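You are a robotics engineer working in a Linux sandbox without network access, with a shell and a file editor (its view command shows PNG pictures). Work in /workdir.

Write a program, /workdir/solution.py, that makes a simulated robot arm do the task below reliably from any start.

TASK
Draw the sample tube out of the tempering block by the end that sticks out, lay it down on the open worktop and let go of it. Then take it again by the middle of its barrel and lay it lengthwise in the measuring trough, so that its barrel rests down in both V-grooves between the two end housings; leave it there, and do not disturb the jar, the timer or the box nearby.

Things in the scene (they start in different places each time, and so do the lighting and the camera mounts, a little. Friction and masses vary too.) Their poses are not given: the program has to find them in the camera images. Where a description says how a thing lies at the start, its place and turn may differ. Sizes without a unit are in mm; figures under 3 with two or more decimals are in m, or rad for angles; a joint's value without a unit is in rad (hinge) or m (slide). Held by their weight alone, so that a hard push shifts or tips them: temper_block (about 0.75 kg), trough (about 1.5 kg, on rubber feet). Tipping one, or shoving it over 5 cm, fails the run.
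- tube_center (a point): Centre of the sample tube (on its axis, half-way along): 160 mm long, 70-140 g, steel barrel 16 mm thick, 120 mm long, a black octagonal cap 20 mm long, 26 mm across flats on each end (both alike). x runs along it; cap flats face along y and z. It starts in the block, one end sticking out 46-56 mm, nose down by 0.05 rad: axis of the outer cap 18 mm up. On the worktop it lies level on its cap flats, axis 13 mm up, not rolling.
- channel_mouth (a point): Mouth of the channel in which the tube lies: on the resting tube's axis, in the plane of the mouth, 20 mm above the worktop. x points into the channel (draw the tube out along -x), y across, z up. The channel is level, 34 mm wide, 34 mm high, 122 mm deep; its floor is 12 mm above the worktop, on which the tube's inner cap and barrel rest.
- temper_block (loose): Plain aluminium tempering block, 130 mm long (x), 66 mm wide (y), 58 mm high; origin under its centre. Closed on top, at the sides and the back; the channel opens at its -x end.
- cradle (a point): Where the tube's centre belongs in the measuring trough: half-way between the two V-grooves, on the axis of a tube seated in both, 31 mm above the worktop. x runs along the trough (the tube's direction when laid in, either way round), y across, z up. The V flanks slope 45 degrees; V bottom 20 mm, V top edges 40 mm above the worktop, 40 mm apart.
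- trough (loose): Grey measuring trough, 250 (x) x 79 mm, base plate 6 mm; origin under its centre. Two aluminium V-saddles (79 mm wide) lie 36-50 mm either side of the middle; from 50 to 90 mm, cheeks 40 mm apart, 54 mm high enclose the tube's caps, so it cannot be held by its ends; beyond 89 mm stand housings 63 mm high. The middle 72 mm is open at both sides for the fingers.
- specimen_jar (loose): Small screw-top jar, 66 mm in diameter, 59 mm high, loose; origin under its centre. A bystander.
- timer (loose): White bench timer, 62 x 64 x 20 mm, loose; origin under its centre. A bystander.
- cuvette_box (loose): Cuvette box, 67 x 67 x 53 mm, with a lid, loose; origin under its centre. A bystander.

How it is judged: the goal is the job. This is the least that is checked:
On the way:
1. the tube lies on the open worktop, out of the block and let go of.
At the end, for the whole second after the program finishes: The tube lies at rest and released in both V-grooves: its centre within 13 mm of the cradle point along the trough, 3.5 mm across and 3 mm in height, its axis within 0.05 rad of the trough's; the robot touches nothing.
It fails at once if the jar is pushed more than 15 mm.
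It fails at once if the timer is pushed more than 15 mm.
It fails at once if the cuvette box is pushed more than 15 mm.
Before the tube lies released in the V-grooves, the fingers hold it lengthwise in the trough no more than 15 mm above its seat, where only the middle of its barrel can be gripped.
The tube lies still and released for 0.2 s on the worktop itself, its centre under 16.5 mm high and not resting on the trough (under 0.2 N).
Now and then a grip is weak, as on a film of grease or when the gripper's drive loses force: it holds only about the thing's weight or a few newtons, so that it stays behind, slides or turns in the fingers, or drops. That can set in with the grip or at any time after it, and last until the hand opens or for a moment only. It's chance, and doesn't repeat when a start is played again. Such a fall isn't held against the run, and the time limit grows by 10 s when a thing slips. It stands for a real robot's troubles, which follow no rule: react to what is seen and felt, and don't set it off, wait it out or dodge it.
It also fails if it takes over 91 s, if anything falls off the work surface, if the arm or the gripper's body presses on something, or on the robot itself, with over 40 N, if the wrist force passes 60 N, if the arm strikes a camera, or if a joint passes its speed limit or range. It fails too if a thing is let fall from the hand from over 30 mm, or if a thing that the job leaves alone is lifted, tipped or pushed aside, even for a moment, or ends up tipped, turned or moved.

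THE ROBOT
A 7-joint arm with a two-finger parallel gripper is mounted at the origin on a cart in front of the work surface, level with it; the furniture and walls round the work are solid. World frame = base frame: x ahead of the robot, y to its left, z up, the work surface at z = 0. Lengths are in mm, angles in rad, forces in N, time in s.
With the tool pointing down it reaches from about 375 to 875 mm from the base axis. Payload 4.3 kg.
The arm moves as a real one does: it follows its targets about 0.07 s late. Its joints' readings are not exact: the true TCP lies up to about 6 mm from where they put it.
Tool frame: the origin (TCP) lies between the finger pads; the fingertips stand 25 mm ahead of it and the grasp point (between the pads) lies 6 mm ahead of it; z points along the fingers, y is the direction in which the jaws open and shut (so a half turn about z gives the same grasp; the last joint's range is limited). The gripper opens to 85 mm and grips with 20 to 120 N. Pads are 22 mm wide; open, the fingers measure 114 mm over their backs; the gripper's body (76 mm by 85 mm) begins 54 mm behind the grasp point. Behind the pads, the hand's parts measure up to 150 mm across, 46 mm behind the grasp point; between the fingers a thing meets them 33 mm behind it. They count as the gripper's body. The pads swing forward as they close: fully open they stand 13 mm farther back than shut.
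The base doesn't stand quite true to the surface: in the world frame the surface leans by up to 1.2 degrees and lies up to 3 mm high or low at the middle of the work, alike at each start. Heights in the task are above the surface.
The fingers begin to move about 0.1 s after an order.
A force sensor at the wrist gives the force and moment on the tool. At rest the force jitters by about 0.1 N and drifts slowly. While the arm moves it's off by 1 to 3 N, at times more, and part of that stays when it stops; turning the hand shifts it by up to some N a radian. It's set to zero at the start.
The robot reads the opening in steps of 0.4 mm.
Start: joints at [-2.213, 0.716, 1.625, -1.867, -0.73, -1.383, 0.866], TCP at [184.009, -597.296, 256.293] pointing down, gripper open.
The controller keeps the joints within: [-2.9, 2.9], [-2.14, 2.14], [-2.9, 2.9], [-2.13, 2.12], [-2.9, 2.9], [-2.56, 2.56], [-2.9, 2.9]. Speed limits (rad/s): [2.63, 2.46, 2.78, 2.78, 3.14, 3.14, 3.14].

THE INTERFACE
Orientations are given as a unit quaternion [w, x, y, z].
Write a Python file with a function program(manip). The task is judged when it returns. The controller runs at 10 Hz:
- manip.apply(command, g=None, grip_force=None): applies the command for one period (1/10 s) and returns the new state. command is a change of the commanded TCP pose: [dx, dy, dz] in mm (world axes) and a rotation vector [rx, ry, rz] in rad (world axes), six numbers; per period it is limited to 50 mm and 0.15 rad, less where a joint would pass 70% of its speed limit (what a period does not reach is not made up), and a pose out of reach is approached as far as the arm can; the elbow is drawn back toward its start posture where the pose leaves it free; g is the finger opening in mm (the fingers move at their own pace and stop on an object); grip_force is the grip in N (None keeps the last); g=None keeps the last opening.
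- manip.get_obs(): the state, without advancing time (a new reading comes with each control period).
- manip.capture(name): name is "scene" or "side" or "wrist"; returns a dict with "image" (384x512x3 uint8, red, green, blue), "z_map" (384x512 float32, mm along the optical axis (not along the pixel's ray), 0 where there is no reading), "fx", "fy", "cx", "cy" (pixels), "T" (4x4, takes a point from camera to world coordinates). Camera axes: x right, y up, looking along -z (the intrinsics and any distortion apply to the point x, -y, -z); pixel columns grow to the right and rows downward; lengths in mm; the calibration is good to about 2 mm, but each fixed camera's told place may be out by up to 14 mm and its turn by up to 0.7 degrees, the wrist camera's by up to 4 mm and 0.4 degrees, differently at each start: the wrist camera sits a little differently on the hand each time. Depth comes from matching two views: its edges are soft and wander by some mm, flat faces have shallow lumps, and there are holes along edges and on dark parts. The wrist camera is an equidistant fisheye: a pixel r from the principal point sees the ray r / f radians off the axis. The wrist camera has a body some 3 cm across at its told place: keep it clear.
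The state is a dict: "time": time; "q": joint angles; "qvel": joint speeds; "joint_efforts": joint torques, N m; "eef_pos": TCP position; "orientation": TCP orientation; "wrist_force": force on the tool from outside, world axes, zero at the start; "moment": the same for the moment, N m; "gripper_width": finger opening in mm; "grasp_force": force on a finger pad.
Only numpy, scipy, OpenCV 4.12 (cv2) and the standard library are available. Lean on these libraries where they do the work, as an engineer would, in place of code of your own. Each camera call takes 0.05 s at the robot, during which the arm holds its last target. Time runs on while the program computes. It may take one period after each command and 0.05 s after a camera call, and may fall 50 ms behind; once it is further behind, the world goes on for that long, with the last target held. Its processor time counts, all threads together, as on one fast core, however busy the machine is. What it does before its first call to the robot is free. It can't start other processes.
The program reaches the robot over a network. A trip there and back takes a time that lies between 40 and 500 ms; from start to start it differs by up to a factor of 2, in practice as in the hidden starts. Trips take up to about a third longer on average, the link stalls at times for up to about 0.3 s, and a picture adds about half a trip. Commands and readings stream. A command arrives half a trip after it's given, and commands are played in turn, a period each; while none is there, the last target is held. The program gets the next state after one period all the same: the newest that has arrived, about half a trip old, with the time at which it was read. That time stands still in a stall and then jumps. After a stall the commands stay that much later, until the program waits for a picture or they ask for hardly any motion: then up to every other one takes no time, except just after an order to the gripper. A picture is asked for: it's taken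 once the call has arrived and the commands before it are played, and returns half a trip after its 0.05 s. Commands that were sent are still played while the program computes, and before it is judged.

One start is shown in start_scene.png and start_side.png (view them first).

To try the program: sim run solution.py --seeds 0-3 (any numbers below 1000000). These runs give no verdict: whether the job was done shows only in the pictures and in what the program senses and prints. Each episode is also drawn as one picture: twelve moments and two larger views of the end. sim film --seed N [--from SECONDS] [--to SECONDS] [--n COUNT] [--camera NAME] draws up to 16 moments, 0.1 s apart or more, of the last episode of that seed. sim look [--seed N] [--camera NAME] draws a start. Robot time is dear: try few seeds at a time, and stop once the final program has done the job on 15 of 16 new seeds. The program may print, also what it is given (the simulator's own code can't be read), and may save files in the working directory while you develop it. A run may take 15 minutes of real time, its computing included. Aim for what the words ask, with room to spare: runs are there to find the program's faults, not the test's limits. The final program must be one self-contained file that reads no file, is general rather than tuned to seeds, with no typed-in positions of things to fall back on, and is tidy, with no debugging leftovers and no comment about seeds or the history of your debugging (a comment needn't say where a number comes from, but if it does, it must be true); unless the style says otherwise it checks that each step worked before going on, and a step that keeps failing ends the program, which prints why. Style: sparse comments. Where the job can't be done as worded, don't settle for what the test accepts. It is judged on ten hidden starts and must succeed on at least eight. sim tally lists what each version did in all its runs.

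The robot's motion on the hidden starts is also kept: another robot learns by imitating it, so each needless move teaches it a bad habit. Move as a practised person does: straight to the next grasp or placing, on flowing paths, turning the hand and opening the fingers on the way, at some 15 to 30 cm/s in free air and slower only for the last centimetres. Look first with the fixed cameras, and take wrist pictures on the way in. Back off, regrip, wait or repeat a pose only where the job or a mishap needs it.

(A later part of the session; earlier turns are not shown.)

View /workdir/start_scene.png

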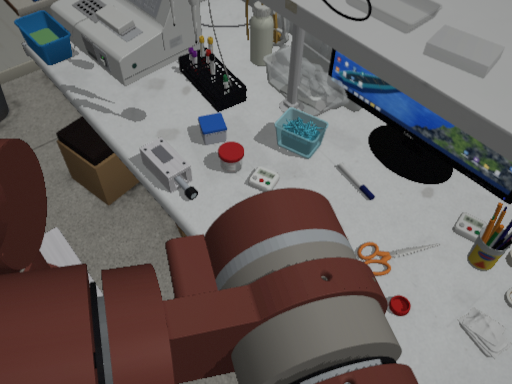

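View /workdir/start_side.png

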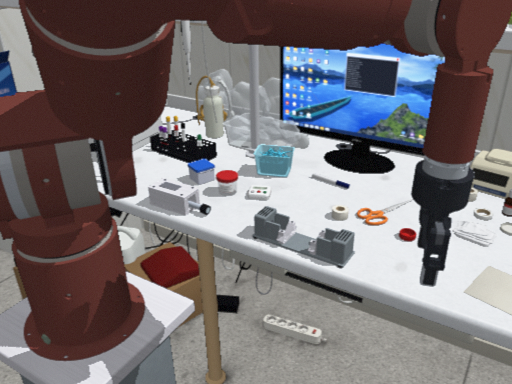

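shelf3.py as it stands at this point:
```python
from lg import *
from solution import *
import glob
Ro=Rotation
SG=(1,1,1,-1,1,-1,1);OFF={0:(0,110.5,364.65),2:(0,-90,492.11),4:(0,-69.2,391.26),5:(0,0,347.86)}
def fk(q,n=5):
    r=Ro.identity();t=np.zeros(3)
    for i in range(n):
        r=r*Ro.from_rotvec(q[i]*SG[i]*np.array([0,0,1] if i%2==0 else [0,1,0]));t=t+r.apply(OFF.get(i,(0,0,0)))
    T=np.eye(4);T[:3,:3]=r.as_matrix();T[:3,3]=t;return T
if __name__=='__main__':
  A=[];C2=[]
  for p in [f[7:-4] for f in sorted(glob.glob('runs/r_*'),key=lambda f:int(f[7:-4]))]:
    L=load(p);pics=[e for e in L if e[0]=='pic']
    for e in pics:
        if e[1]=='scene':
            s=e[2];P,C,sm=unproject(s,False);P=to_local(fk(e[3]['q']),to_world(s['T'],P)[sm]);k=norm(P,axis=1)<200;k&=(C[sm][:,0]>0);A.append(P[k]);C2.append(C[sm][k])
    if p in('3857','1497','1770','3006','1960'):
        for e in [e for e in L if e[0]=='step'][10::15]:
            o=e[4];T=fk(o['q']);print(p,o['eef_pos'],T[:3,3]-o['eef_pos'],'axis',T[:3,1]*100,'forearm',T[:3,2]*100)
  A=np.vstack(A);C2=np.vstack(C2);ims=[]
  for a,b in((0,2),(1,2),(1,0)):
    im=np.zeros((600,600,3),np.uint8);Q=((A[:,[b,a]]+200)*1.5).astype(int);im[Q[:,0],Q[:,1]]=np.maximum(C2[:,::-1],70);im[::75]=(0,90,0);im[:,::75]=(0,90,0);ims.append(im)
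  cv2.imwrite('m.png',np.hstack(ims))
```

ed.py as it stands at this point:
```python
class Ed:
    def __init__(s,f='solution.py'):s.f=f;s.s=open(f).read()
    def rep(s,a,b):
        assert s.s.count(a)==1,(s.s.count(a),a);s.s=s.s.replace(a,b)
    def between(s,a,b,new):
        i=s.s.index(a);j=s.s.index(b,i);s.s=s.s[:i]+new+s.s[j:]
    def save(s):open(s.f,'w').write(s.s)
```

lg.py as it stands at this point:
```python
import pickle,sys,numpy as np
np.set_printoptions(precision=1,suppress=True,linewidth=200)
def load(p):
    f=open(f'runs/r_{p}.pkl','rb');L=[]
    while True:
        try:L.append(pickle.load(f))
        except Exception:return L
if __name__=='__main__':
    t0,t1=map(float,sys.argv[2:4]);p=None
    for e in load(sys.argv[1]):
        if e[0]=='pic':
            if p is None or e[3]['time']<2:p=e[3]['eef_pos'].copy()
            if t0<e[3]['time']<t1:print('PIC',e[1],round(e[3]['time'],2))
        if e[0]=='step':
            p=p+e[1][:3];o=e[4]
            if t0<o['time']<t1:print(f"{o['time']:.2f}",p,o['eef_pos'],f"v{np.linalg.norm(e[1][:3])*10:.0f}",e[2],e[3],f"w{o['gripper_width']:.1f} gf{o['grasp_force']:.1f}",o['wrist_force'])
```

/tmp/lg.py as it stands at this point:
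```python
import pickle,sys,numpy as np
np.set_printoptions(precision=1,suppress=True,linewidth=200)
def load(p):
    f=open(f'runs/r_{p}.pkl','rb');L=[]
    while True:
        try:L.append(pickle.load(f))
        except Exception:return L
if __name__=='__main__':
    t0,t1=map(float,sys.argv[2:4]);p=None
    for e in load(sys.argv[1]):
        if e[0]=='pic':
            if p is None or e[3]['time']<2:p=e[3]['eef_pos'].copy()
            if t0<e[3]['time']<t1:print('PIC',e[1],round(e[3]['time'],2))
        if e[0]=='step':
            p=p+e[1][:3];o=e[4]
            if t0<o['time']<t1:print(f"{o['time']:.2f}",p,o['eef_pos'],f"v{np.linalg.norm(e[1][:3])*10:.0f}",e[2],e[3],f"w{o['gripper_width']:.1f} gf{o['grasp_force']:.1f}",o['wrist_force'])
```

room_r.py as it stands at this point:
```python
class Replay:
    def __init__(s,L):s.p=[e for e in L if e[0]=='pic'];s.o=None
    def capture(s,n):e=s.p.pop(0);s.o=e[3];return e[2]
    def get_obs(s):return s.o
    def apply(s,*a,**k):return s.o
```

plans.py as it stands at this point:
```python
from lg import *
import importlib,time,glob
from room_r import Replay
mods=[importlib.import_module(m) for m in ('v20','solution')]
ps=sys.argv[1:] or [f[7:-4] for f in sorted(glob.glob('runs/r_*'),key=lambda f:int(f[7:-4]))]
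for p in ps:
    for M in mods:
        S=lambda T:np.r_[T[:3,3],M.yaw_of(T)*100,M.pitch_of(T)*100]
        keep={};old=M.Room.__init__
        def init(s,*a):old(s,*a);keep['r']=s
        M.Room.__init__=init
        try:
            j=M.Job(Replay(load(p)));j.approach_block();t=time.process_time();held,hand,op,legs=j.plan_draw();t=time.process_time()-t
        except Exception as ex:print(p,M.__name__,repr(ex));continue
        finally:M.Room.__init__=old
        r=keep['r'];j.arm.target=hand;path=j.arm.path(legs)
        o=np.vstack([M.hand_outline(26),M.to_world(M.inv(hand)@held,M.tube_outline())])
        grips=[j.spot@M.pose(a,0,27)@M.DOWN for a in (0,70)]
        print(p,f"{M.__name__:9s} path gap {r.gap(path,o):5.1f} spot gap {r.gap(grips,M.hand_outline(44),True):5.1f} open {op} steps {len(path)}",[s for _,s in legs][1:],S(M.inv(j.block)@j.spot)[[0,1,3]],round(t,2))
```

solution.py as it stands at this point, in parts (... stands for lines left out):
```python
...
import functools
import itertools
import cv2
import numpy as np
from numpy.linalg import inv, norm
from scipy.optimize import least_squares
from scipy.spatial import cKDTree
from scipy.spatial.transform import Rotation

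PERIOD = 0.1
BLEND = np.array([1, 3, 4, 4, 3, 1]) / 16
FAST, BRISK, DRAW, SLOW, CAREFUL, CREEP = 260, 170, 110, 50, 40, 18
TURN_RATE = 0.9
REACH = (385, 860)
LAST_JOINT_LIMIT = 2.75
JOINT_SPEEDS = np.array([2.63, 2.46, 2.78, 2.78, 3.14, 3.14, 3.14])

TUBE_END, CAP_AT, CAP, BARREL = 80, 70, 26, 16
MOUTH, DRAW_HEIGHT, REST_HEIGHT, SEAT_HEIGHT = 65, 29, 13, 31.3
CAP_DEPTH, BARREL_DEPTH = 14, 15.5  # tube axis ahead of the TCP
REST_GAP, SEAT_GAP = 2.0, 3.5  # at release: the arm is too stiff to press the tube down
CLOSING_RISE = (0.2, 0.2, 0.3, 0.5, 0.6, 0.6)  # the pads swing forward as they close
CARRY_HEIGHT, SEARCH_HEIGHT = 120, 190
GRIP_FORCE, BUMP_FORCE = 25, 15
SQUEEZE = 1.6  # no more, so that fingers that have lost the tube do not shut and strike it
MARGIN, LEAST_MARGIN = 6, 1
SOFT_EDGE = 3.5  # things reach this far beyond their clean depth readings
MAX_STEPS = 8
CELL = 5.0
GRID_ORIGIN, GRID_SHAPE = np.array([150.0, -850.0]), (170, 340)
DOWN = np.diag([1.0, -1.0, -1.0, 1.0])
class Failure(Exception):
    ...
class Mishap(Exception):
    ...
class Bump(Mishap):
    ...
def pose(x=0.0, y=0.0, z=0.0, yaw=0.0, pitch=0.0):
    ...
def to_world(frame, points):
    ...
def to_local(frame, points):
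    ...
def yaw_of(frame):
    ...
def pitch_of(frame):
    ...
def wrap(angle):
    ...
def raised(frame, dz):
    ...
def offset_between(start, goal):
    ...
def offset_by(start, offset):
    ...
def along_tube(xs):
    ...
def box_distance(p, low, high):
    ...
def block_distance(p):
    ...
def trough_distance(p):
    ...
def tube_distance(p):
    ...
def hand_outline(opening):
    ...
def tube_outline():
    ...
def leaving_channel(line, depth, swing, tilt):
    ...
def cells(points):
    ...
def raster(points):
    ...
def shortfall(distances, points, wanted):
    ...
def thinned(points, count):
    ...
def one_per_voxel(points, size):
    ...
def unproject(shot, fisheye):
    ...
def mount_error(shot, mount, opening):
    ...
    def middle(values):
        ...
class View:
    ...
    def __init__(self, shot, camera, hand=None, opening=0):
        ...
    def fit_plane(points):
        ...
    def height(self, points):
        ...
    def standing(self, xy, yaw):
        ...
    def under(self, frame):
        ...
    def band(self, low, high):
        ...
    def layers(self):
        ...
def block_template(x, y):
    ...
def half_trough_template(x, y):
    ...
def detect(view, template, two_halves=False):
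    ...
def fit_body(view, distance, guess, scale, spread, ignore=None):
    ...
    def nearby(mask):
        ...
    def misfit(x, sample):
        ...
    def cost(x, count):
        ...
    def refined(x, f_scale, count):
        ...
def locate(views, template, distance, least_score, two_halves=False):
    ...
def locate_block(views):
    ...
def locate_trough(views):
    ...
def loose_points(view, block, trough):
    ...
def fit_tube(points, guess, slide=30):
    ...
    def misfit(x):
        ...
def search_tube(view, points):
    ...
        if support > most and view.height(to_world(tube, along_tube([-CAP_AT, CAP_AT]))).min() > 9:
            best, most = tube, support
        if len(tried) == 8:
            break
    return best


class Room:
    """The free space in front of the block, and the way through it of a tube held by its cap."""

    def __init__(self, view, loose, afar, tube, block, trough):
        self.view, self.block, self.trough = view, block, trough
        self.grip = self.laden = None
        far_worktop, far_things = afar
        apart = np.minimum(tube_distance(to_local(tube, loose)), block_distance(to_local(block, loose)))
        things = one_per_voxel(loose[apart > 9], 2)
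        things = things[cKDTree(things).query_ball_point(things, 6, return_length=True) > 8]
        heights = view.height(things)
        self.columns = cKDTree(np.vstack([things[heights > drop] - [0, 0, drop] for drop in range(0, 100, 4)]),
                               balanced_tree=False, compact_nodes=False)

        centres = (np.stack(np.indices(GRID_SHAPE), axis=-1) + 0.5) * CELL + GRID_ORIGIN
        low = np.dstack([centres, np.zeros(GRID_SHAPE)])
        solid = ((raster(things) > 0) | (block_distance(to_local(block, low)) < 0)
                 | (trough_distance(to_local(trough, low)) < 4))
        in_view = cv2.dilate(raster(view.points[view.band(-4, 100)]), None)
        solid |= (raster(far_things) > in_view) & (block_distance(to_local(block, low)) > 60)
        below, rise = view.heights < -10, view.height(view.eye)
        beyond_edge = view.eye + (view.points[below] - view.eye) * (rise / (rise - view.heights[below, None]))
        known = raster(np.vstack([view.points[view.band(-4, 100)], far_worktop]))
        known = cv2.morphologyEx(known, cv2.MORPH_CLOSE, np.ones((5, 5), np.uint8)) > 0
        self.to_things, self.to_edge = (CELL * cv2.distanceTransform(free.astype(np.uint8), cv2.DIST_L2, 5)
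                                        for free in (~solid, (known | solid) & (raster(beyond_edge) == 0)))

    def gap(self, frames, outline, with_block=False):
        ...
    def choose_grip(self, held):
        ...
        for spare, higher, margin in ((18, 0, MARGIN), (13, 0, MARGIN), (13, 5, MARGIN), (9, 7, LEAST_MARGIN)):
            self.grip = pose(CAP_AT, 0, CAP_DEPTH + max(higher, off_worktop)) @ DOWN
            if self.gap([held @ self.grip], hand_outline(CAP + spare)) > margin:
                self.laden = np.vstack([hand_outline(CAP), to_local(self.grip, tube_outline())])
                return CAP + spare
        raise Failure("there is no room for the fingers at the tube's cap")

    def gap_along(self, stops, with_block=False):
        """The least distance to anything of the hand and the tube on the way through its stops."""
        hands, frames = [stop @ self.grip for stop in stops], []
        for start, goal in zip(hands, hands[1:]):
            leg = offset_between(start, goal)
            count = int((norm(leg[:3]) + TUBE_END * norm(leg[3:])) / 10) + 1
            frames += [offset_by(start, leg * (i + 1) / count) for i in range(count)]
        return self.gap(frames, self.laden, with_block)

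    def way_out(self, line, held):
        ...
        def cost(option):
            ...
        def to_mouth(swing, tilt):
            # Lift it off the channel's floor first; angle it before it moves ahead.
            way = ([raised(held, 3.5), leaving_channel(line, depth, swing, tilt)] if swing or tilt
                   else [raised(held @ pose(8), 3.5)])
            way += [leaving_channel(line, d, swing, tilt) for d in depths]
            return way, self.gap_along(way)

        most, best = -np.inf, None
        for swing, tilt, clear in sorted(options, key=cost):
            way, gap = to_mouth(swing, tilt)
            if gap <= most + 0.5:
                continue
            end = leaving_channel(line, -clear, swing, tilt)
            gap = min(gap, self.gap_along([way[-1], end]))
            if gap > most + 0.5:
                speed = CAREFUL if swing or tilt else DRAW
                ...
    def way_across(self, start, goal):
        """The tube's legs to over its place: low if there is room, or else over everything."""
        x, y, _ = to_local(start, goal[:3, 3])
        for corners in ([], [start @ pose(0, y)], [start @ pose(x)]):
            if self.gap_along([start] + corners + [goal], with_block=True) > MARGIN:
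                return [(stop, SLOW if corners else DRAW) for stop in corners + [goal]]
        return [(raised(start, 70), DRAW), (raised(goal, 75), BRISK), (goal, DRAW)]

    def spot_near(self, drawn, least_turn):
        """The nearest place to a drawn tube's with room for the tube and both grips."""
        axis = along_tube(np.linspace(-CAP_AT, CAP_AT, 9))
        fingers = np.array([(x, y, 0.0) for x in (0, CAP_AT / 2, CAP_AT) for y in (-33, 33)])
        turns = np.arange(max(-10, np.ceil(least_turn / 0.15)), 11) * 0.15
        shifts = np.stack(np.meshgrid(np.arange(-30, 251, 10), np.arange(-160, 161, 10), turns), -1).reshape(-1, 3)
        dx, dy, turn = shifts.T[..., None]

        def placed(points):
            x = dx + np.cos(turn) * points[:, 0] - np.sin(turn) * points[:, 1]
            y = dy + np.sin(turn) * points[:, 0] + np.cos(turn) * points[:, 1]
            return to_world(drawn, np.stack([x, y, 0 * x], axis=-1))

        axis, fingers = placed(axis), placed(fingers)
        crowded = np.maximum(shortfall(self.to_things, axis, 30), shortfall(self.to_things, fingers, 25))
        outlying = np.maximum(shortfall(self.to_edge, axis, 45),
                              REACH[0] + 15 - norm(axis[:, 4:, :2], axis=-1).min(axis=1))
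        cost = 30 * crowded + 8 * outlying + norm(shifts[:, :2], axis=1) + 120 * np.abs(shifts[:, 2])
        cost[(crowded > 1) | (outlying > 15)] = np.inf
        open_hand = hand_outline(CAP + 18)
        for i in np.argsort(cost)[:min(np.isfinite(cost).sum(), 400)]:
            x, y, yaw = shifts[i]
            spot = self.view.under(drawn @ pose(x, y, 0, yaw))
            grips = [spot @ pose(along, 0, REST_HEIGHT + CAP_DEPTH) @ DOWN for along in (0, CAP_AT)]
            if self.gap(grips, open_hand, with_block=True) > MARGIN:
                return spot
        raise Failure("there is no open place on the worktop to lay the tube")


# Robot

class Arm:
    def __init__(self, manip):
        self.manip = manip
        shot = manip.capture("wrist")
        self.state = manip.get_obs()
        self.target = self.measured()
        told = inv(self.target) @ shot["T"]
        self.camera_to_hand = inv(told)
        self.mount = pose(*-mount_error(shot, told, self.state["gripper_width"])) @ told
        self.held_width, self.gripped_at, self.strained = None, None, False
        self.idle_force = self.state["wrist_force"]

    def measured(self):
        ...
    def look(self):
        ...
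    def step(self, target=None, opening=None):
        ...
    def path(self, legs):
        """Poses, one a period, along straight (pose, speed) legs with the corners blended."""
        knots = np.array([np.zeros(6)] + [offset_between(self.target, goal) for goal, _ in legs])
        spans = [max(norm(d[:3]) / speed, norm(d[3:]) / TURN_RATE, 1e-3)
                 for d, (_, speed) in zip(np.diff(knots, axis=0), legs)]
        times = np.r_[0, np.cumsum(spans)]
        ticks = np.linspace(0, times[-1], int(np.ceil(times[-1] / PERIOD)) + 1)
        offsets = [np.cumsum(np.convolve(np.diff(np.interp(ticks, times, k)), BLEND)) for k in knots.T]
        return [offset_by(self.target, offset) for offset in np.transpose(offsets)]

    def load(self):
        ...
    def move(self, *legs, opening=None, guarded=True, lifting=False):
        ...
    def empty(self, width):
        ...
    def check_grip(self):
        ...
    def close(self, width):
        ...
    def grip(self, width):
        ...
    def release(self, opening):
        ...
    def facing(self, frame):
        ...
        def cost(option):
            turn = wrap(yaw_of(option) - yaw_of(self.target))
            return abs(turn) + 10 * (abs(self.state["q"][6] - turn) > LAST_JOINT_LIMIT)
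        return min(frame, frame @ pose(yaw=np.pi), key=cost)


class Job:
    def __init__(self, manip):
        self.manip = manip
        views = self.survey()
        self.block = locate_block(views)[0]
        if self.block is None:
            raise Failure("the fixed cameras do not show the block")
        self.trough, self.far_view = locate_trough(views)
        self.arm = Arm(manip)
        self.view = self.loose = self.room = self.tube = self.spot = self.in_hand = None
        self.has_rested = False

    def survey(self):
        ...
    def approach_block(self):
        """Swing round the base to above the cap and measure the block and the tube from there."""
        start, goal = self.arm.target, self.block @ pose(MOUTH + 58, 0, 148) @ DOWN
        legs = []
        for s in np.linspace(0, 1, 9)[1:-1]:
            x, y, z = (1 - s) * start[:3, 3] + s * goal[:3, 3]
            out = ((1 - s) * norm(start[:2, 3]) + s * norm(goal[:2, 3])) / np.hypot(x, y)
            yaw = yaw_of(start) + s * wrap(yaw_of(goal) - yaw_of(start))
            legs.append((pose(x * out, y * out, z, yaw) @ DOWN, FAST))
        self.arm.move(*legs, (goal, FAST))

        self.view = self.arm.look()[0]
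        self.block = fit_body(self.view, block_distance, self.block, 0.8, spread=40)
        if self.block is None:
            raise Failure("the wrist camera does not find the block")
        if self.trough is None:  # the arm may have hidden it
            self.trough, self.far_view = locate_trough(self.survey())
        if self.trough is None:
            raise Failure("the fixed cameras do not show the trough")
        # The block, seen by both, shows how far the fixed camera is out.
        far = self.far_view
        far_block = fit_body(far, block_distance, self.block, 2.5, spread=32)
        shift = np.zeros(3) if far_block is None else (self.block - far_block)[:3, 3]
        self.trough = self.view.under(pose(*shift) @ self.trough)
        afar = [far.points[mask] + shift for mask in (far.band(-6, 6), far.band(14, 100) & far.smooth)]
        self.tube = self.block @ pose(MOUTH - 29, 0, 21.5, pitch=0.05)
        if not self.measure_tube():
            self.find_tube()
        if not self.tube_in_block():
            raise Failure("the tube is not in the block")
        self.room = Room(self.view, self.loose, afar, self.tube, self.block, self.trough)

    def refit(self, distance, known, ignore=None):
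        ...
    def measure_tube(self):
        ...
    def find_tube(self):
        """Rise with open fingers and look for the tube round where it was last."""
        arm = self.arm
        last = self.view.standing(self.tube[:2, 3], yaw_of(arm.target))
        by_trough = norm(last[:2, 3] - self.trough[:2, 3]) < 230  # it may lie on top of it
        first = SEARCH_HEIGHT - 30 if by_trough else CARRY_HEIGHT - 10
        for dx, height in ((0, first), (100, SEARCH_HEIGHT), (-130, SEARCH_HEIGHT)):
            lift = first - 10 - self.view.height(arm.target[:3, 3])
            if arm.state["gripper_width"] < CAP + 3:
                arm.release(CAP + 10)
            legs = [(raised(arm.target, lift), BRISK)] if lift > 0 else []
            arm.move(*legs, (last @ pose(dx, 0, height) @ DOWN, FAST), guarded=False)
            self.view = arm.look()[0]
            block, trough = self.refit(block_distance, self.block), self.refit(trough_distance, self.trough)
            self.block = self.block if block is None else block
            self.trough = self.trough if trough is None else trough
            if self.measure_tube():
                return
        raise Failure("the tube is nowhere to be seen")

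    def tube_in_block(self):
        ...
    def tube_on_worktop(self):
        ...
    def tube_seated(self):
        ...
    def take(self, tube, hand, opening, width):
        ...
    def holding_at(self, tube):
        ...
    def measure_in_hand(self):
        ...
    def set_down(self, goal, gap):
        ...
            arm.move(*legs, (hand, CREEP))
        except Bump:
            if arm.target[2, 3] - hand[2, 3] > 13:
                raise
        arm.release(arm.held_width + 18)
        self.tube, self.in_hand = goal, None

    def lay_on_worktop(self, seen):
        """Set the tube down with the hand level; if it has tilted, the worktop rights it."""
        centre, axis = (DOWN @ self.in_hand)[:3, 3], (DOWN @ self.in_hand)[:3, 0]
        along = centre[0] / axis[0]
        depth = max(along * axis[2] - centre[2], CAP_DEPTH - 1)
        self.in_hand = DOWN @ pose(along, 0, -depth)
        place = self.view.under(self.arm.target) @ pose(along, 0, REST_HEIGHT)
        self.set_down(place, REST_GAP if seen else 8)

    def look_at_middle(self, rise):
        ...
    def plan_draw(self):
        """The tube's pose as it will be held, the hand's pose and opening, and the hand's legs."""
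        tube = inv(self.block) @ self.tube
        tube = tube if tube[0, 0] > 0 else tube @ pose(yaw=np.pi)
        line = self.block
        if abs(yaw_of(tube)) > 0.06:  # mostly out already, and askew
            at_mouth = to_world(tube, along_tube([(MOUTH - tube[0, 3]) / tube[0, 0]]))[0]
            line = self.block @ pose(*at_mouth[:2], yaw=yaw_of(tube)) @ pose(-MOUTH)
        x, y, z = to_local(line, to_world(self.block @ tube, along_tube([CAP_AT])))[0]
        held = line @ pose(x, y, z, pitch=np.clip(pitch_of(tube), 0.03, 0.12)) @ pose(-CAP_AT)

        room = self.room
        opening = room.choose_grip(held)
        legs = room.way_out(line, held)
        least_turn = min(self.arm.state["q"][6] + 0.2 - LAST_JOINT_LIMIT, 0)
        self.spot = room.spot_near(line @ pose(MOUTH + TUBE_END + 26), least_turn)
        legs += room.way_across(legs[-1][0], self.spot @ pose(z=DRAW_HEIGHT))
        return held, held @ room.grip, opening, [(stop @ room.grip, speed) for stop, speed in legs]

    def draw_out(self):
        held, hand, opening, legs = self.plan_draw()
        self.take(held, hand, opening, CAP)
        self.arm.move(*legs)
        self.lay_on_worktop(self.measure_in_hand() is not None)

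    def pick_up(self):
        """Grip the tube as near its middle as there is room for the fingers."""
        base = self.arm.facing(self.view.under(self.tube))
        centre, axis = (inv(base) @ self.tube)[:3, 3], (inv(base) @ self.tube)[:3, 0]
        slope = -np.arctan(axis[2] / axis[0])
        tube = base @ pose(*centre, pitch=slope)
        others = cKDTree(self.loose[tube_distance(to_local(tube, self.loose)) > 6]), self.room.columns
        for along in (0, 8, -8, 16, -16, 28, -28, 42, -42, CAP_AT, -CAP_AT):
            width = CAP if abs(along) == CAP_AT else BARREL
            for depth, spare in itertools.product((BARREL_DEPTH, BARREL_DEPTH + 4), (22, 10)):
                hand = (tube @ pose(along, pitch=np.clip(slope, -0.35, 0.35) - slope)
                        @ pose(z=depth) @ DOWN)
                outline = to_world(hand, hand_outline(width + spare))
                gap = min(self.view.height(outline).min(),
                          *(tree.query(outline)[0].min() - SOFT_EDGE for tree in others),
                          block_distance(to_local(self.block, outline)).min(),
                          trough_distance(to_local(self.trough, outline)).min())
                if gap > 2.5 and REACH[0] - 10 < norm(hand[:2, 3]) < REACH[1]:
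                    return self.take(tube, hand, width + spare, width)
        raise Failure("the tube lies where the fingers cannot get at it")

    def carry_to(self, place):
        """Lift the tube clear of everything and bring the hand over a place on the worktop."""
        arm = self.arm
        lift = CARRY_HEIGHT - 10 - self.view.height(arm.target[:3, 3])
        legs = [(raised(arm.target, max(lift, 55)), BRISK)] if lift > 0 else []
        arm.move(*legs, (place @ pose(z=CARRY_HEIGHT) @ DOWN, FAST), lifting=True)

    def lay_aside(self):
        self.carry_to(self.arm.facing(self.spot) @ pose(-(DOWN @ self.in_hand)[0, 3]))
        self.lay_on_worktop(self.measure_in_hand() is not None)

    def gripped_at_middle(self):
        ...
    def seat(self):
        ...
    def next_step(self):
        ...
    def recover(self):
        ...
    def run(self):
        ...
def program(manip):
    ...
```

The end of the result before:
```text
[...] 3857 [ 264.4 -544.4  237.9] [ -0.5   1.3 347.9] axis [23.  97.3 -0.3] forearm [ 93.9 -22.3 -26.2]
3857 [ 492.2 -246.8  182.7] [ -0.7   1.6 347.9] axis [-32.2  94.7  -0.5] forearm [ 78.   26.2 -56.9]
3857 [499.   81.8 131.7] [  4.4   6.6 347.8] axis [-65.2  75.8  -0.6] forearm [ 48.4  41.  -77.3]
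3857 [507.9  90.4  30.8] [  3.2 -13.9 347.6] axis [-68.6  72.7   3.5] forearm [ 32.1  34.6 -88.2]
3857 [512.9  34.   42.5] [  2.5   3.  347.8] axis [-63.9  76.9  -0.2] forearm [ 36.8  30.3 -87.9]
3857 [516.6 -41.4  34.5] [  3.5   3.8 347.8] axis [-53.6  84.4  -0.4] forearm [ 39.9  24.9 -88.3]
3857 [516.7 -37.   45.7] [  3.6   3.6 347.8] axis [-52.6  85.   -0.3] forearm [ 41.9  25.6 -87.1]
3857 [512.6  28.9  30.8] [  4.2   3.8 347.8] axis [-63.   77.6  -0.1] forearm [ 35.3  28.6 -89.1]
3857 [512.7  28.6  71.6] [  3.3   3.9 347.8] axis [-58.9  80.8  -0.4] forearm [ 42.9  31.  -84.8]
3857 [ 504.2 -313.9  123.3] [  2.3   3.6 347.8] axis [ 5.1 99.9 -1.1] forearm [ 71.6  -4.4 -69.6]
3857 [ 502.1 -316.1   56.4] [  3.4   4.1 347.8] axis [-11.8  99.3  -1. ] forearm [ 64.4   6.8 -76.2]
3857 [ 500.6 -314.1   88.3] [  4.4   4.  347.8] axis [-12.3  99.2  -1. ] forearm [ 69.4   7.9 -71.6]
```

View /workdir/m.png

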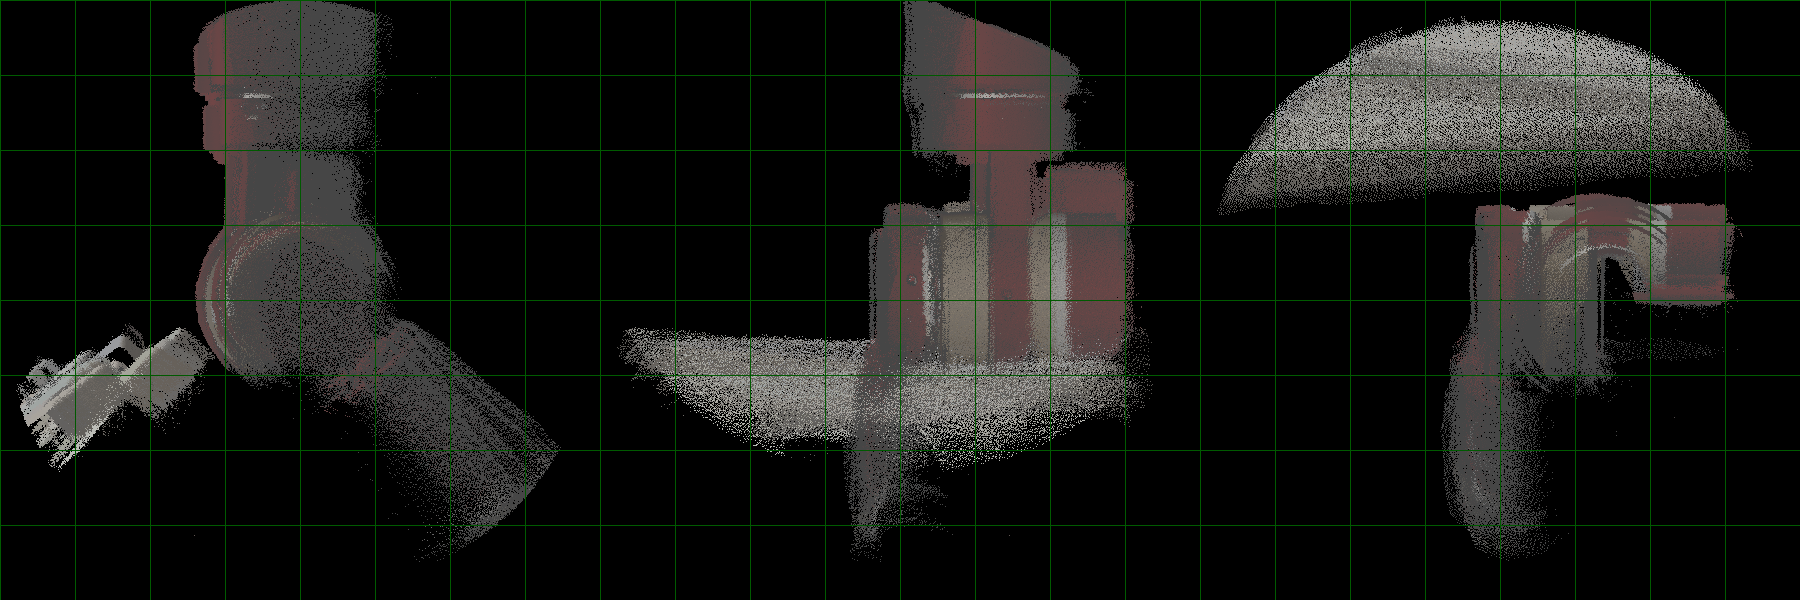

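```bash
cd /workdir && cp solution.py v24.py; cat solution.py devtail.py > dev.py; sim run dev.py --seeds 401; cat > wc.py <<'E'
from shelf3 import *
ring=np.array([(64*np.cos(a),y,64*np.sin(a)) for a in np.linspace(0,6.283,73) for y in(-20,30,80,115,150)])
def shelf(L):
    s=[e for e in L if e[0]=='pic'][0][2];P,C,sm=unproject(s,False);P=to_world(s['T'],P)[sm];P=P[(P[:,2]>400)&(P[:,2]<650)&(P[:,0]>400)]
    f=np.percentile(P[:,0],3);return f,np.percentile(P[abs(P[:,0]-f)<8,2],[0.3,1,2,99])
def clear(q):
    P=to_world(fk(q),ring);return box_distance(P[:,[0,2]],(605,468),(900,510)).min()
if __name__=='__main__':
  for p in sys.argv[1:] or [f[7:-4] for f in sorted(glob.glob('runs/r_*'),key=lambda f:int(f[7:-4]))]:
    L=load(p);O=[e[4] for e in L if e[0]=='step'];c=np.array([clear(o['q']) for o in O]);i=c.argmin()
    print(p,'shelf %.0f'%shelf(L)[0],shelf(L)[1],'min clear %.0f'%c[i],O[i]['eef_pos'],'axis_x %.2f'%fk(O[i]['q'])[0,1],'t %.1f'%O[i]['time'])
E
python3 wc.py; python3 - <<'E'
from wc import *
for p in ('1770','3006'):
  O=[e[4] for e in load(p) if e[0]=='step']
  for o in O[-62:-20:2]:print(p,round(o['time'],1),o['eef_pos'],'%.2f'%fk(o['q'])[0,1],round(clear(o['q'])))
E
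```

```text
seed 401: stopped at 19.39 s: the arm or the gripper's body pressed on something with over 40 N (arm wrist1 on shelves_c1) (19.39 s, 0.88 s of it while the program computed)
  peaks (forces smoothed over 0.04 s; joint_speed as a share of its limit): {'wrist_N': 1.63, 'joint_speed': 0.35}
  printed:
    5207
    5.9 tube True lvl [21.5  5.3] blk [32.5 -0.9 21.5 -0.5  5.3] trough [ 432.8 -129.4   21.5  305.2    5.3] spot None
    5.9 block [ 503.9   99.7   -1.9 -142.3   -1.1] trough [ 481.6 -383.5    4.1  180.3    1. ] mount [  73.1    4.3 -116.3]
    6.1 plan open 44 legs 10 [50, 40, 40, 40, 40, 40, 40, 40, 50, 50] [202.9  44.4  75.6  29.1 -20.7]
    8.2 grip 25.2 25.7 err [ 0.3  0.4 -1.8 -0.  -0. ] [-0.2 -0.6  0.8]
    16.8 inhand True [-71.    0.  -25.    0.2 -10. ] [ -1.4   0.1 -18. ]
    18.4 spot [241. 120.   0.   0.   0.] [ 658.  -121.    -0.4 -142.3   -1.1]
seed 401 drawn, picture: /workdir/pics/film_65_401.png
1 run
1496 shelf 603 [488.6 490.9 491.7 521.4] min clear 55 [483.2 -80.8 168.5] axis_x -0.27 t 5.1
1497 shelf 612 [476.7 479.3 480.2 510.7] min clear 9 [532.  -74.6 166.9] axis_x -0.52 t 4.7
1591 shelf 602 [475.9 478.4 479.5 509.7] min clear 43 [ 494.7 -102.9  162.8] axis_x -0.30 t 4.3
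1675 shelf 612 [476.7 479.3 480.2 510.7] min clear 9 [531.9 -69.8 166.3] axis_x -0.52 t 4.8
1676 shelf 603 [488.6 490.9 491.7 521.4] min clear 29 [ 470.7 -299.9  126.4] axis_x 0.29 t 19.5
1677 shelf 602 [475.9 478.4 479.5 509.7] min clear 28 [ 470.8 -292.6  124.5] axis_x 0.28 t 16.7
1770 shelf 606 [473.8 476.9 478.1 510.4] min clear 1 [ 512.4 -327.5  124.7] axis_x 0.18 t 41.2
1816 shelf 601 [480.2 484.3 485.7 517.1] min clear 25 [ 497.3 -255.9  123.7] axis_x 0.12 t 18.4
1847 shelf 610 [474.8 478.7 480.6 513.2] min clear -1 [ 500.4 -324.   124.8] axis_x 0.28 t 19.0
1891 shelf 611 [486.7 489.5 491.  522. ] min clear -9 [ 503.5 -348.3  102.5] axis_x 0.03 t 22.9
1960 shelf 602 [475.  477.9 479.2 510. ] min clear 14 [520.9 -15.3 152.9] axis_x -0.34 t 19.9
2967 shelf 602 [475.  477.9 479.2 510. ] min clear 12 [529.4 -46.2  99.4] axis_x -0.14 t 14.6
2986 shelf 599 [480.3 484.3 486.1 517.3] min clear 16 [ 490.3 -310.3  125.3] axis_x 0.23 t 19.8
3006 shelf 604 [465.2 468.1 469.3 501.7] min clear 1 [ 522.3 -243.4  125. ] axis_x 0.11 t 21.8
3029 shelf 601 [480.2 484.3 485.7 517.1] min clear 24 [ 496.5 -228.   124.4] axis_x 0.13 t 18.6
3160 shelf 602 [475.  477.9 479.2 510. ] min clear 16 [ 501.6 -331.6  122.5] axis_x 0.15 t 21.1
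3179 shelf 601 [480.2 484.3 485.7 517.1] min clear 24 [ 497.  -228.   124.1] axis_x 0.14 t 18.8
3253 shelf 598 [484.9 487.8 489.  519.7] min clear 27 [512.  -61.3 175.3] axis_x -0.43 t 4.9
3254 shelf 617 [480.1 482.1 483.5 516.2] min clear 28 [510.2 -87.4 167.8] axis_x -0.39 t 5.3
3424 shelf 600 [474.9 477.4 478.5 510.5] min clear 56 [ 481.1 -101.7  157.9] axis_x -0.24 t 4.4
3443 shelf 611 [469.1 472.5 474.9 507.8] min clear 22 [516.5 -68.3 162.5] axis_x -0.44 t 4.6
3698 shelf 610 [484.9 486.1 487.  517.9] min clear 38 [ 479.8 -292.1  124.2] axis_x 0.14 t 17.6
3857 shelf 601 [467.3 470.9 472.4 506.1] min clear 17 [522.6 -71.  157.9] axis_x -0.47 t 5.1
3858 shelf 603 [480.3 483.  484.8 516. ] min clear 17 [520.7  -4.2 112. ] axis_x -0.53 t 6.8
3859 shelf 604 [471.7 474.9 476.5 509.1] min clear 46 [ 453.2 -291.5  122. ] axis_x 0.29 t 17.5
4514 shelf 613 [486.9 490.4 491.5 522.4] min clear 42 [496.1 -69.8 172.2] axis_x -0.34 t 5.7
4759 shelf 613 [486.9 490.4 491.5 522.4] min clear 42 [496.1 -69.8 172.2] axis_x -0.34 t 5.7
4760 shelf 617 [480.1 482.1 483.5 516.2] min clear 28 [510.4 -81.7 167.1] axis_x -0.40 t 5.4
4896 shelf 613 [486.9 490.4 491.5 522.4] min clear 42 [496.1 -71.8 172.5] axis_x -0.34 t 5.6
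4937 shelf 604 [471.7 474.9 476.5 509.1] min clear 43 [ 450.  -271.8  123.6] axis_x 0.34 t 31.3
5207 shelf 605 [468.2 471.6 472.8 504.6] min clear -18 [646.2 -96.6  78.3] axis_x -0.67 t 14.3
1770 37.2 [471.4 -13.9  40.3] -0.16 88
1770 37.5 [472.2 -14.7  32.9] -0.16 92
1770 37.6 [472.3 -14.8  30.5] -0.16 93
1770 37.9 [472.1 -14.9  30.1] -0.16 94
1770 38.1 [472.1 -14.9  30.1] -0.16 94
1770 38.3 [472.1 -14.9  30.1] -0.16 94
1770 38.4 [472.1 -14.9  30.1] -0.16 94
1770 38.6 [472.  -15.1  31.9] -0.16 93
1770 38.9 [469.  -16.1  52.9] -0.17 83
1770 39.0 [467.6 -16.3  83.9] -0.16 73
1770 39.3 [472.6 -33.7 108.9] -0.12 67
1770 39.5 [478.6 -76.4 116.2] -0.03 62
1770 39.6 [ 484.3 -126.8  118.1] 0.07 45
1770 39.8 [ 490.6 -176.4  119.6] 0.15 28
1770 40.1 [ 498.1 -231.7  121.9] 0.20 13
1770 40.3 [ 504.9 -282.1  124. ] 0.23 3
1770 41.1 [ 512.4 -327.5  124.7] 0.18 1
1770 41.3 [ 512.4 -327.2  124.6] 0.18 1
1770 41.5 [ 512.9 -324.   120.4] 0.13 7
1770 41.7 [ 509.2 -327.6  109.3] 0.08 18
1770 41.9 [ 506.9 -329.    89.5] 0.03 31
3006 18.0 [459.3 -11.1  72.5] -0.14 87
3006 18.2 [456.1 -11.   45.9] -0.14 98
3006 18.4 [455.9 -10.8  35.9] -0.14 104
3006 18.6 [456.6 -10.8  31.8] -0.14 106
3006 18.8 [456.1 -10.8  30.5] -0.14 107
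3006 19.0 [456.  -10.8  30.5] -0.14 107
3006 19.2 [456.  -10.8  30.5] -0.14 107
3006 19.4 [456.  -10.8  30.5] -0.14 107
3006 19.6 [455.7 -10.9  32.6] -0.14 106
3006 19.8 [452.4 -11.8  51.3] -0.14 98
3006 20.0 [451.3 -11.8  83.3] -0.13 90
3006 20.2 [457.5 -25.1 108.3] -0.10 82
3006 20.4 [468.8 -60.  116.8] -0.03 72
3006 20.6 [ 481.5 -106.6  119.2] 0.06 50
3006 20.8 [ 494.  -150.7  121.2] 0.13 28
3006 21.0 [ 506.6 -193.1  123.5] 0.16 10
3006 21.7 [ 522.2 -243.9  125. ] 0.11 2
3006 21.9 [ 522.4 -243.3  125. ] 0.11 1
3006 22.1 [ 521.3 -240.9  120.8] 0.06 8
3006 22.3 [ 517.9 -244.7  110.5] 0.02 20
3006 22.5 [ 514.1 -246.    88.2] -0.02 29
```

```bash
cd /workdir && python3 - <<'E'
from ed import Ed
e=Ed()
e.rep('''LAST_JOINT_LIMIT = 2.75
''','''LAST_JOINT_LIMIT = 2.75
WRIST, WRIST_RADIUS = np.array([0, 0, -348.0]), 76  # the wrist's housing, plus the cameras' error
WRIST_SWING = 40  # how much farther ahead the housing reaches after a quick sideways move
''')
e.rep('''class Room:
''','''class Shelf:
    """The edge that overhangs the worktop at the height of the arm's wrist."""

    def __init__(self, views):
        points = max((view.points[view.smooth & view.band(400, 650) & (view.points[:, 0] > REACH[0])]
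                      for view in views), key=len)
        self.front = self.underside = np.inf
        if len(points) > 500:
            self.front = np.percentile(points[:, 0], 3)
            self.underside = np.percentile(points[np.abs(points[:, 0] - self.front) < 8, 2], 1)

    def gap(self, hand):
        x, _, z = to_world(hand, WRIST)
        return np.hypot(max(self.front - x, 0), max(self.underside - z, 0)) - WRIST_RADIUS

    def kept_clear(self, hand, spare=0):
        """The hand's pose, drawn back toward the base if the wrist would come too near."""
        x, _, z = to_world(hand, WRIST)
        radius = WRIST_RADIUS + MARGIN
        ahead = np.sqrt(radius ** 2 - np.clip(self.underside - z, 0, radius) ** 2)
        return pose(min(self.front - ahead - spare - x, 0)) @ hand


class Room:
''')
e.rep('''    def __init__(self, view, loose, afar, tube, block, trough):
        self.view, self.block, self.trough = view, block, trough
''','''    def __init__(self, view, loose, afar, tube, block, trough, shelf):
        self.view, self.block, self.trough, self.shelf = view, block, trough, shelf
''')
e.rep("self.tube, self.block, self.trough)\n\n    def refit","self.tube, self.block, self.trough, self.arm.shelf)\n\n    def refit")
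e.rep('''    def __init__(self, manip):
        self.manip = manip
        shot =''','''    def __init__(self, manip, shelf):
        self.manip, self.shelf = manip, shelf
        shot =''')
e.rep("self.arm = Arm(manip)","self.arm = Arm(manip, Shelf(views))")
e.save()
E
grep -n "def gap_along" -A 10 solution.py
```

```text
498:    def gap_along(self, stops, with_block=False):
499-        """The least distance to anything of the hand and the tube on the way through its stops."""
500-        hands, frames = [stop @ self.grip for stop in stops], []
501-        for start, goal in zip(hands, hands[1:]):
502-            leg = offset_between(start, goal)
503-            count = int((norm(leg[:3]) + TUBE_END * norm(leg[3:])) / 10) + 1
504-            frames += [offset_by(start, leg * (i + 1) / count) for i in range(count)]
505-        return self.gap(frames, self.laden, with_block)
506-
507-    def way_out(self, line, held):
508-        """The tube's legs on the straightest way out that keeps the margin, or else most of it."""
```

```bash
cd /workdir && python3 - <<'E'
from ed import Ed
e=Ed()
e.rep("76  # the wrist's housing, plus the cameras' error","82  # its housing, with room for the cameras' error")
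e.between("    def gap(self, hand):","class Room:",'''    def overreach(self, hand):
        """By how much the hand is too far ahead for the wrist to keep clear."""
        x, _, z = to_world(hand, WRIST)
        below = np.clip(self.underside - z, 0, WRIST_RADIUS)
        return x + np.sqrt(WRIST_RADIUS ** 2 - below ** 2) - self.front

    def kept_clear(self, hand, spare=0):
        return pose(-max(self.overreach(hand) + spare, 0)) @ hand


''')
e.rep("        return self.gap(frames, self.laden, with_block)","        return self.gap(map(self.shelf.kept_clear, frames), self.laden, with_block)")
e.rep('''            if gap <= most + 0.5:
                continue
            end = leaving_channel(line, -clear, swing, tilt)
''','''            end = leaving_channel(line, -clear, swing, tilt)
            if gap <= most + 0.5 or any(self.shelf.overreach(stop @ self.grip) > 0 for stop in way + [end]):
                continue
''')
e.rep('''        """The tube's legs to over its place: low if there is room, or else over everything."""''','''        """The tube's legs to over its place: low if there is room, else over everything, else None."""''')
e.rep('''        return [(raised(start, 70), DRAW), (raised(goal, 75), BRISK), (goal, DRAW)]

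    def spot_near(self, drawn, least_turn):
        """The nearest place to a drawn tube's with room for the tube and both grips."""
''','''        stops = [raised(start, 70), raised(goal, 75), goal]
        if self.gap_along([start] + stops, with_block=True) > LEAST_MARGIN:
            return list(zip(stops, (DRAW, BRISK, DRAW)))
        return None

    def spots_near(self, drawn, least_turn):
        """Places with room for the tube and both grips, nearest to a drawn tube's first."""
''')
e.rep("        cost[(crowded > 1) | (outlying > 15)] = np.inf","        cost[(crowded > 1) | (outlying > 15) | (axis[:, 4:, 0].max(axis=1) > self.shelf.front - 70)] = np.inf")
e.rep('''                return spot
        raise Failure("there is no open place on the worktop to lay the tube")
''','''                yield spot
''')
e.between("        self.spot = room.spot_near(","    def draw_out",'''        for spot in room.spots_near(line @ pose(MOUTH + TUBE_END + 26), least_turn):
            across = room.way_across(legs[-1][0], spot @ pose(z=DRAW_HEIGHT))
            if across:
                self.spot = spot
                return held, held @ room.grip, opening, [(stop @ room.grip, speed) for stop, speed in legs + across]
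        raise Failure("there is no open place on the worktop that the tube can be brought to")

''')
e.rep("        return [offset_by(self.target, offset) for offset in np.transpose(offsets)]","        return [self.shelf.kept_clear(offset_by(self.target, offset)) for offset in np.transpose(offsets)]")
e.rep("            arm.move(*legs, (last @ pose(dx, 0, height) @ DOWN, FAST), guarded=False)","""            outlook = arm.shelf.kept_clear(last @ pose(dx, 0, height) @ DOWN, WRIST_SWING)
            arm.move(*legs, (outlook, FAST), guarded=False)""")
e.rep("        arm.move(*legs, (place @ pose(z=CARRY_HEIGHT) @ DOWN, FAST), lifting=True)","""        over = arm.shelf.kept_clear(place @ pose(z=CARRY_HEIGHT) @ DOWN, WRIST_SWING)
        arm.move(*legs, (over, FAST), lifting=True)""")
e.rep('''    def lay_on_worktop(self, seen):
        """Set the tube down with the hand level; if it has tilted, the worktop rights it."""
''','''    def lay_on_worktop(self, under_hand):
        """Set the tube down with the hand level; if it has tilted, the worktop rights it."""
        seen = self.measure_in_hand() is not None
''')
e.rep("place = self.view.under(self.arm.target) @ pose(along","place = self.view.under(under_hand) @ pose(along")
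e.rep('''        self.arm.move(*legs)
        self.lay_on_worktop(self.measure_in_hand() is not None)
''','''        self.arm.move(*legs)
        self.lay_on_worktop(self.arm.target)
''')
e.rep('''        self.carry_to(self.arm.facing(self.spot) @ pose(-(DOWN @ self.in_hand)[0, 3]))
        self.lay_on_worktop(self.measure_in_hand() is not None)
''','''        under_hand = self.arm.facing(self.spot) @ pose(-(DOWN @ self.in_hand)[0, 3])
        self.carry_to(under_hand)
        self.lay_on_worktop(under_hand)
''')
e.rep('''                if gap > 2.5 and REACH[0] - 10 < norm(hand[:2, 3]) < REACH[1]:
''','''                if (gap > 2.5 and REACH[0] - 10 < norm(hand[:2, 3]) < REACH[1]
                        and self.arm.shelf.overreach(raised(hand, 25)) < 0):
''')
e.save()
E
sed -i "s/('v20','solution')/('v24','solution')/; s/round(t,2))/round(t,2),'x %.0f'%max(f[0,3] for f in path))/" plans.py; python3 plans.py | awk '{k=$0; sub(/ [0-9.]+ x/," x",k); sub(/ (v24|solution) +/," ",k); if(NR%2==1){a=$0;ka=k} else if(k!=ka){print a; print $0}}'
```

```text
1816 v24       path gap  12.2 spot gap   8.0 open 44 steps 45 [110, 110, 110, 110, 110, 40, 110, 170, 110] [221. 160. 120.] 0.17 x 645
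1816 solution Failure('there is no open place on the worktop that the tube can be brought to')
5207 v24       path gap  11.0 spot gap  10.0 open 44 steps 81 [40, 40, 40, 40, 40, 40, 40, 50, 50] [241. 120.   0.] 0.57 x 669
5207 solution  path gap  11.5 spot gap   8.0 open 44 steps 70 [40, 40, 40, 40, 40, 40, 40, 110, 170, 110] [ 241. -110.    0.] 1.26 x 580
```

```bash
cd /workdir && python3 - <<'E'
from ed import Ed
e=Ed()
e.rep("cost = 30 * crowded + 8","cost = 10 * crowded + 8")
e.rep("cost[(crowded > 1) |","cost[(crowded > 10) |")
e.rep('''        open_hand = hand_outline(CAP + 18)
''','''        hand = to_world(pose(z=CAP_DEPTH) @ DOWN, hand_outline(CAP + 18))
        outline = np.vstack([tube_outline(), hand, hand + [CAP_AT, 0, 0]])
''')
e.rep('''            grips = [spot @ pose(along, 0, REST_HEIGHT + CAP_DEPTH) @ DOWN for along in (0, CAP_AT)]
            if self.gap(grips, open_hand, with_block=True) > MARGIN:
''','''            if self.gap([spot @ pose(z=REST_HEIGHT)], outline, with_block=True) > MARGIN:
''')
e.save()
E
python3 plans.py | awk '{k=$0; sub(/ [0-9.]+ x/," x",k); sub(/ (v24|solution) +/," ",k); if(NR%2==1){a=$0;ka=k} else if(k!=ka){print a; print $0}}'
cat > sweep2.py <<'E'
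from lg import *
from solution import *
import solution as M
from room_r import Replay
import time
args={};old=Room.__init__
def init(s,*a):args['a']=a;old(s,*a)
Room.__init__=init
for p in sys.argv[1:]:
    j=Job(Replay(load(p)));j.approach_block();view,loose,afar,tube,block,tr0,shelf=args['a']
    loose=loose[trough_distance(to_local(tr0,loose))>15];afar=[afar[0],afar[1][trough_distance(to_local(tr0,afar[1]))>25]]
    hole=to_world(tr0,np.array([(x,y,0) for x in range(-180,181,4) for y in range(-80,120,4)],float));afar[0]=np.vstack([afar[0],hole[hole[:,0]>390]])
    print(p,'block',block[:2,3],round(yaw_of(block),2),'trough was',tr0[:2,3]-[0,block[1,3]],round(yaw_of(tr0),2),'q7',j.arm.state['q'][6])
    for d in (350,365,380,395):
        row=[]
        for x in (450,470,490,515):
            j.trough=view.standing((x,block[1,3]-d),-np.pi/2);j.room=Room(view,loose[trough_distance(to_local(j.trough,loose))>30],afar,tube,block,j.trough,shelf);t=time.process_time()
            try:held,hand,op,legs=j.plan_draw()
            except Failure as f:row.append('no way' if 'draw' in str(f) else 'no spot');continue
            j.arm.target=hand;s=inv(block)@j.spot
            row.append(f"{s[0,3]:.0f},{s[1,3]:.0f},{yaw_of(s):.2f} n{len(j.arm.path(legs))} {time.process_time()-t:.1f}s")
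        print('  ',d,*[f'{r:>26s}' for r in row])
E
python3 sweep2.py 1816 3858 3859 3698
```

```text
1816 v24       path gap  12.2 spot gap   8.0 open 44 steps 45 [110, 110, 110, 110, 110, 40, 110, 170, 110] [221. 160. 120.] 0.16 x 645
1816 solution  path gap   9.1 spot gap   7.3 open 44 steps 36 [110, 110, 110, 110, 110, 40, 110, 170, 110] [141.  70.   0.] 0.12 x 497
3160 v24       path gap   8.2 spot gap   9.0 open 44 steps 61 [40, 40, 40, 40, 40, 40, 40, 110] [271.  70.  15.] 0.63 x 524
3160 solution  path gap   8.0 spot gap   9.8 open 44 steps 90 [40, 40, 40, 40, 40, 40, 40, 50, 50] [281.  60.   0.] 0.73 x 537
5207 v24       path gap  11.0 spot gap  10.0 open 44 steps 81 [40, 40, 40, 40, 40, 40, 40, 50, 50] [241. 120.   0.] 0.61 x 669
5207 solution  path gap  11.5 spot gap   8.0 open 44 steps 70 [40, 40, 40, 40, 40, 40, 40, 110, 170, 110] [ 241. -110.    0.] 0.98 x 580
1816 block [462.3 116.7] -1.73 trough was [ 496.  -373.1] 1.57 q7 1.974649471585184
   350                    no spot                    no spot                    no spot        291,0,0.15 n30 0.2s
   365      141,90,-0.15 n58 0.3s                    no spot        151,0,0.45 n62 0.2s      161,-10,0.00 n20 0.1s
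   380       141,60,0.00 n37 0.1s       141,60,0.00 n37 0.1s        161,0,0.15 n22 0.1s        161,0,0.15 n21 0.1s
   395        171,0,0.15 n21 0.1s        171,0,0.15 n21 0.1s        171,0,0.15 n21 0.1s        171,0,0.15 n21 0.1s
3858 block [516.4 109.1] -1.52 trough was [ 504.  -457.2] 1.83 q7 2.1029133354303533
   350                    no spot                    no spot                    no spot    281,-110,-0.15 n95 0.5s
   365                    no spot      141,-60,0.00 n54 0.2s      141,-60,0.00 n62 0.3s      141,-70,0.00 n64 0.5s
   380      151,-60,0.00 n48 0.2s      151,-50,0.15 n42 0.1s      151,-50,0.15 n42 0.1s      151,-50,0.15 n42 0.1s
   395     161,-20,-0.30 n43 0.1s     161,-20,-0.30 n43 0.1s     161,-20,-0.30 n43 0.1s     161,-20,-0.30 n43 0.1s
3859 block [440.5 162.8] -1.46 trough was [ 450.  -455.4] 1.87 q7 1.8575566588510215
   350                    no spot                    no spot                    no spot     311,-60,-0.15 n56 0.4s
   365      141,40,-0.30 n62 0.5s      141,40,-0.30 n64 0.5s      141,40,-0.30 n55 0.2s      141,40,-0.30 n55 0.2s
   380      161,20,-0.15 n22 0.1s      161,20,-0.15 n22 0.1s       161,20,0.00 n22 0.1s       161,20,0.00 n22 0.1s
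   395       171,-0,0.00 n19 0.1s       171,-0,0.00 n19 0.1s       171,-0,0.00 n19 0.1s       171,-0,0.00 n19 0.1s
3698 block [486.2  91.5] -1.55 trough was [ 477.1 -384.1] 1.6 q7 1.982988782176909
   350                    no spot                    no spot                    no spot     321,-70,-0.15 n60 0.5s
   365      151,40,-0.15 n54 0.3s      141,-50,0.15 n65 0.5s      141,-60,0.00 n65 0.5s      141,-60,0.00 n57 0.4s
   380      151,-50,0.00 n25 0.1s      151,-50,0.00 n25 0.1s      151,-50,0.00 n25 0.1s       161,10,0.00 n21 0.1s
   395        171,0,0.00 n19 0.1s        171,0,0.00 n19 0.1s        171,0,0.00 n19 0.1s        171,0,0.00 n19 0.1s
```

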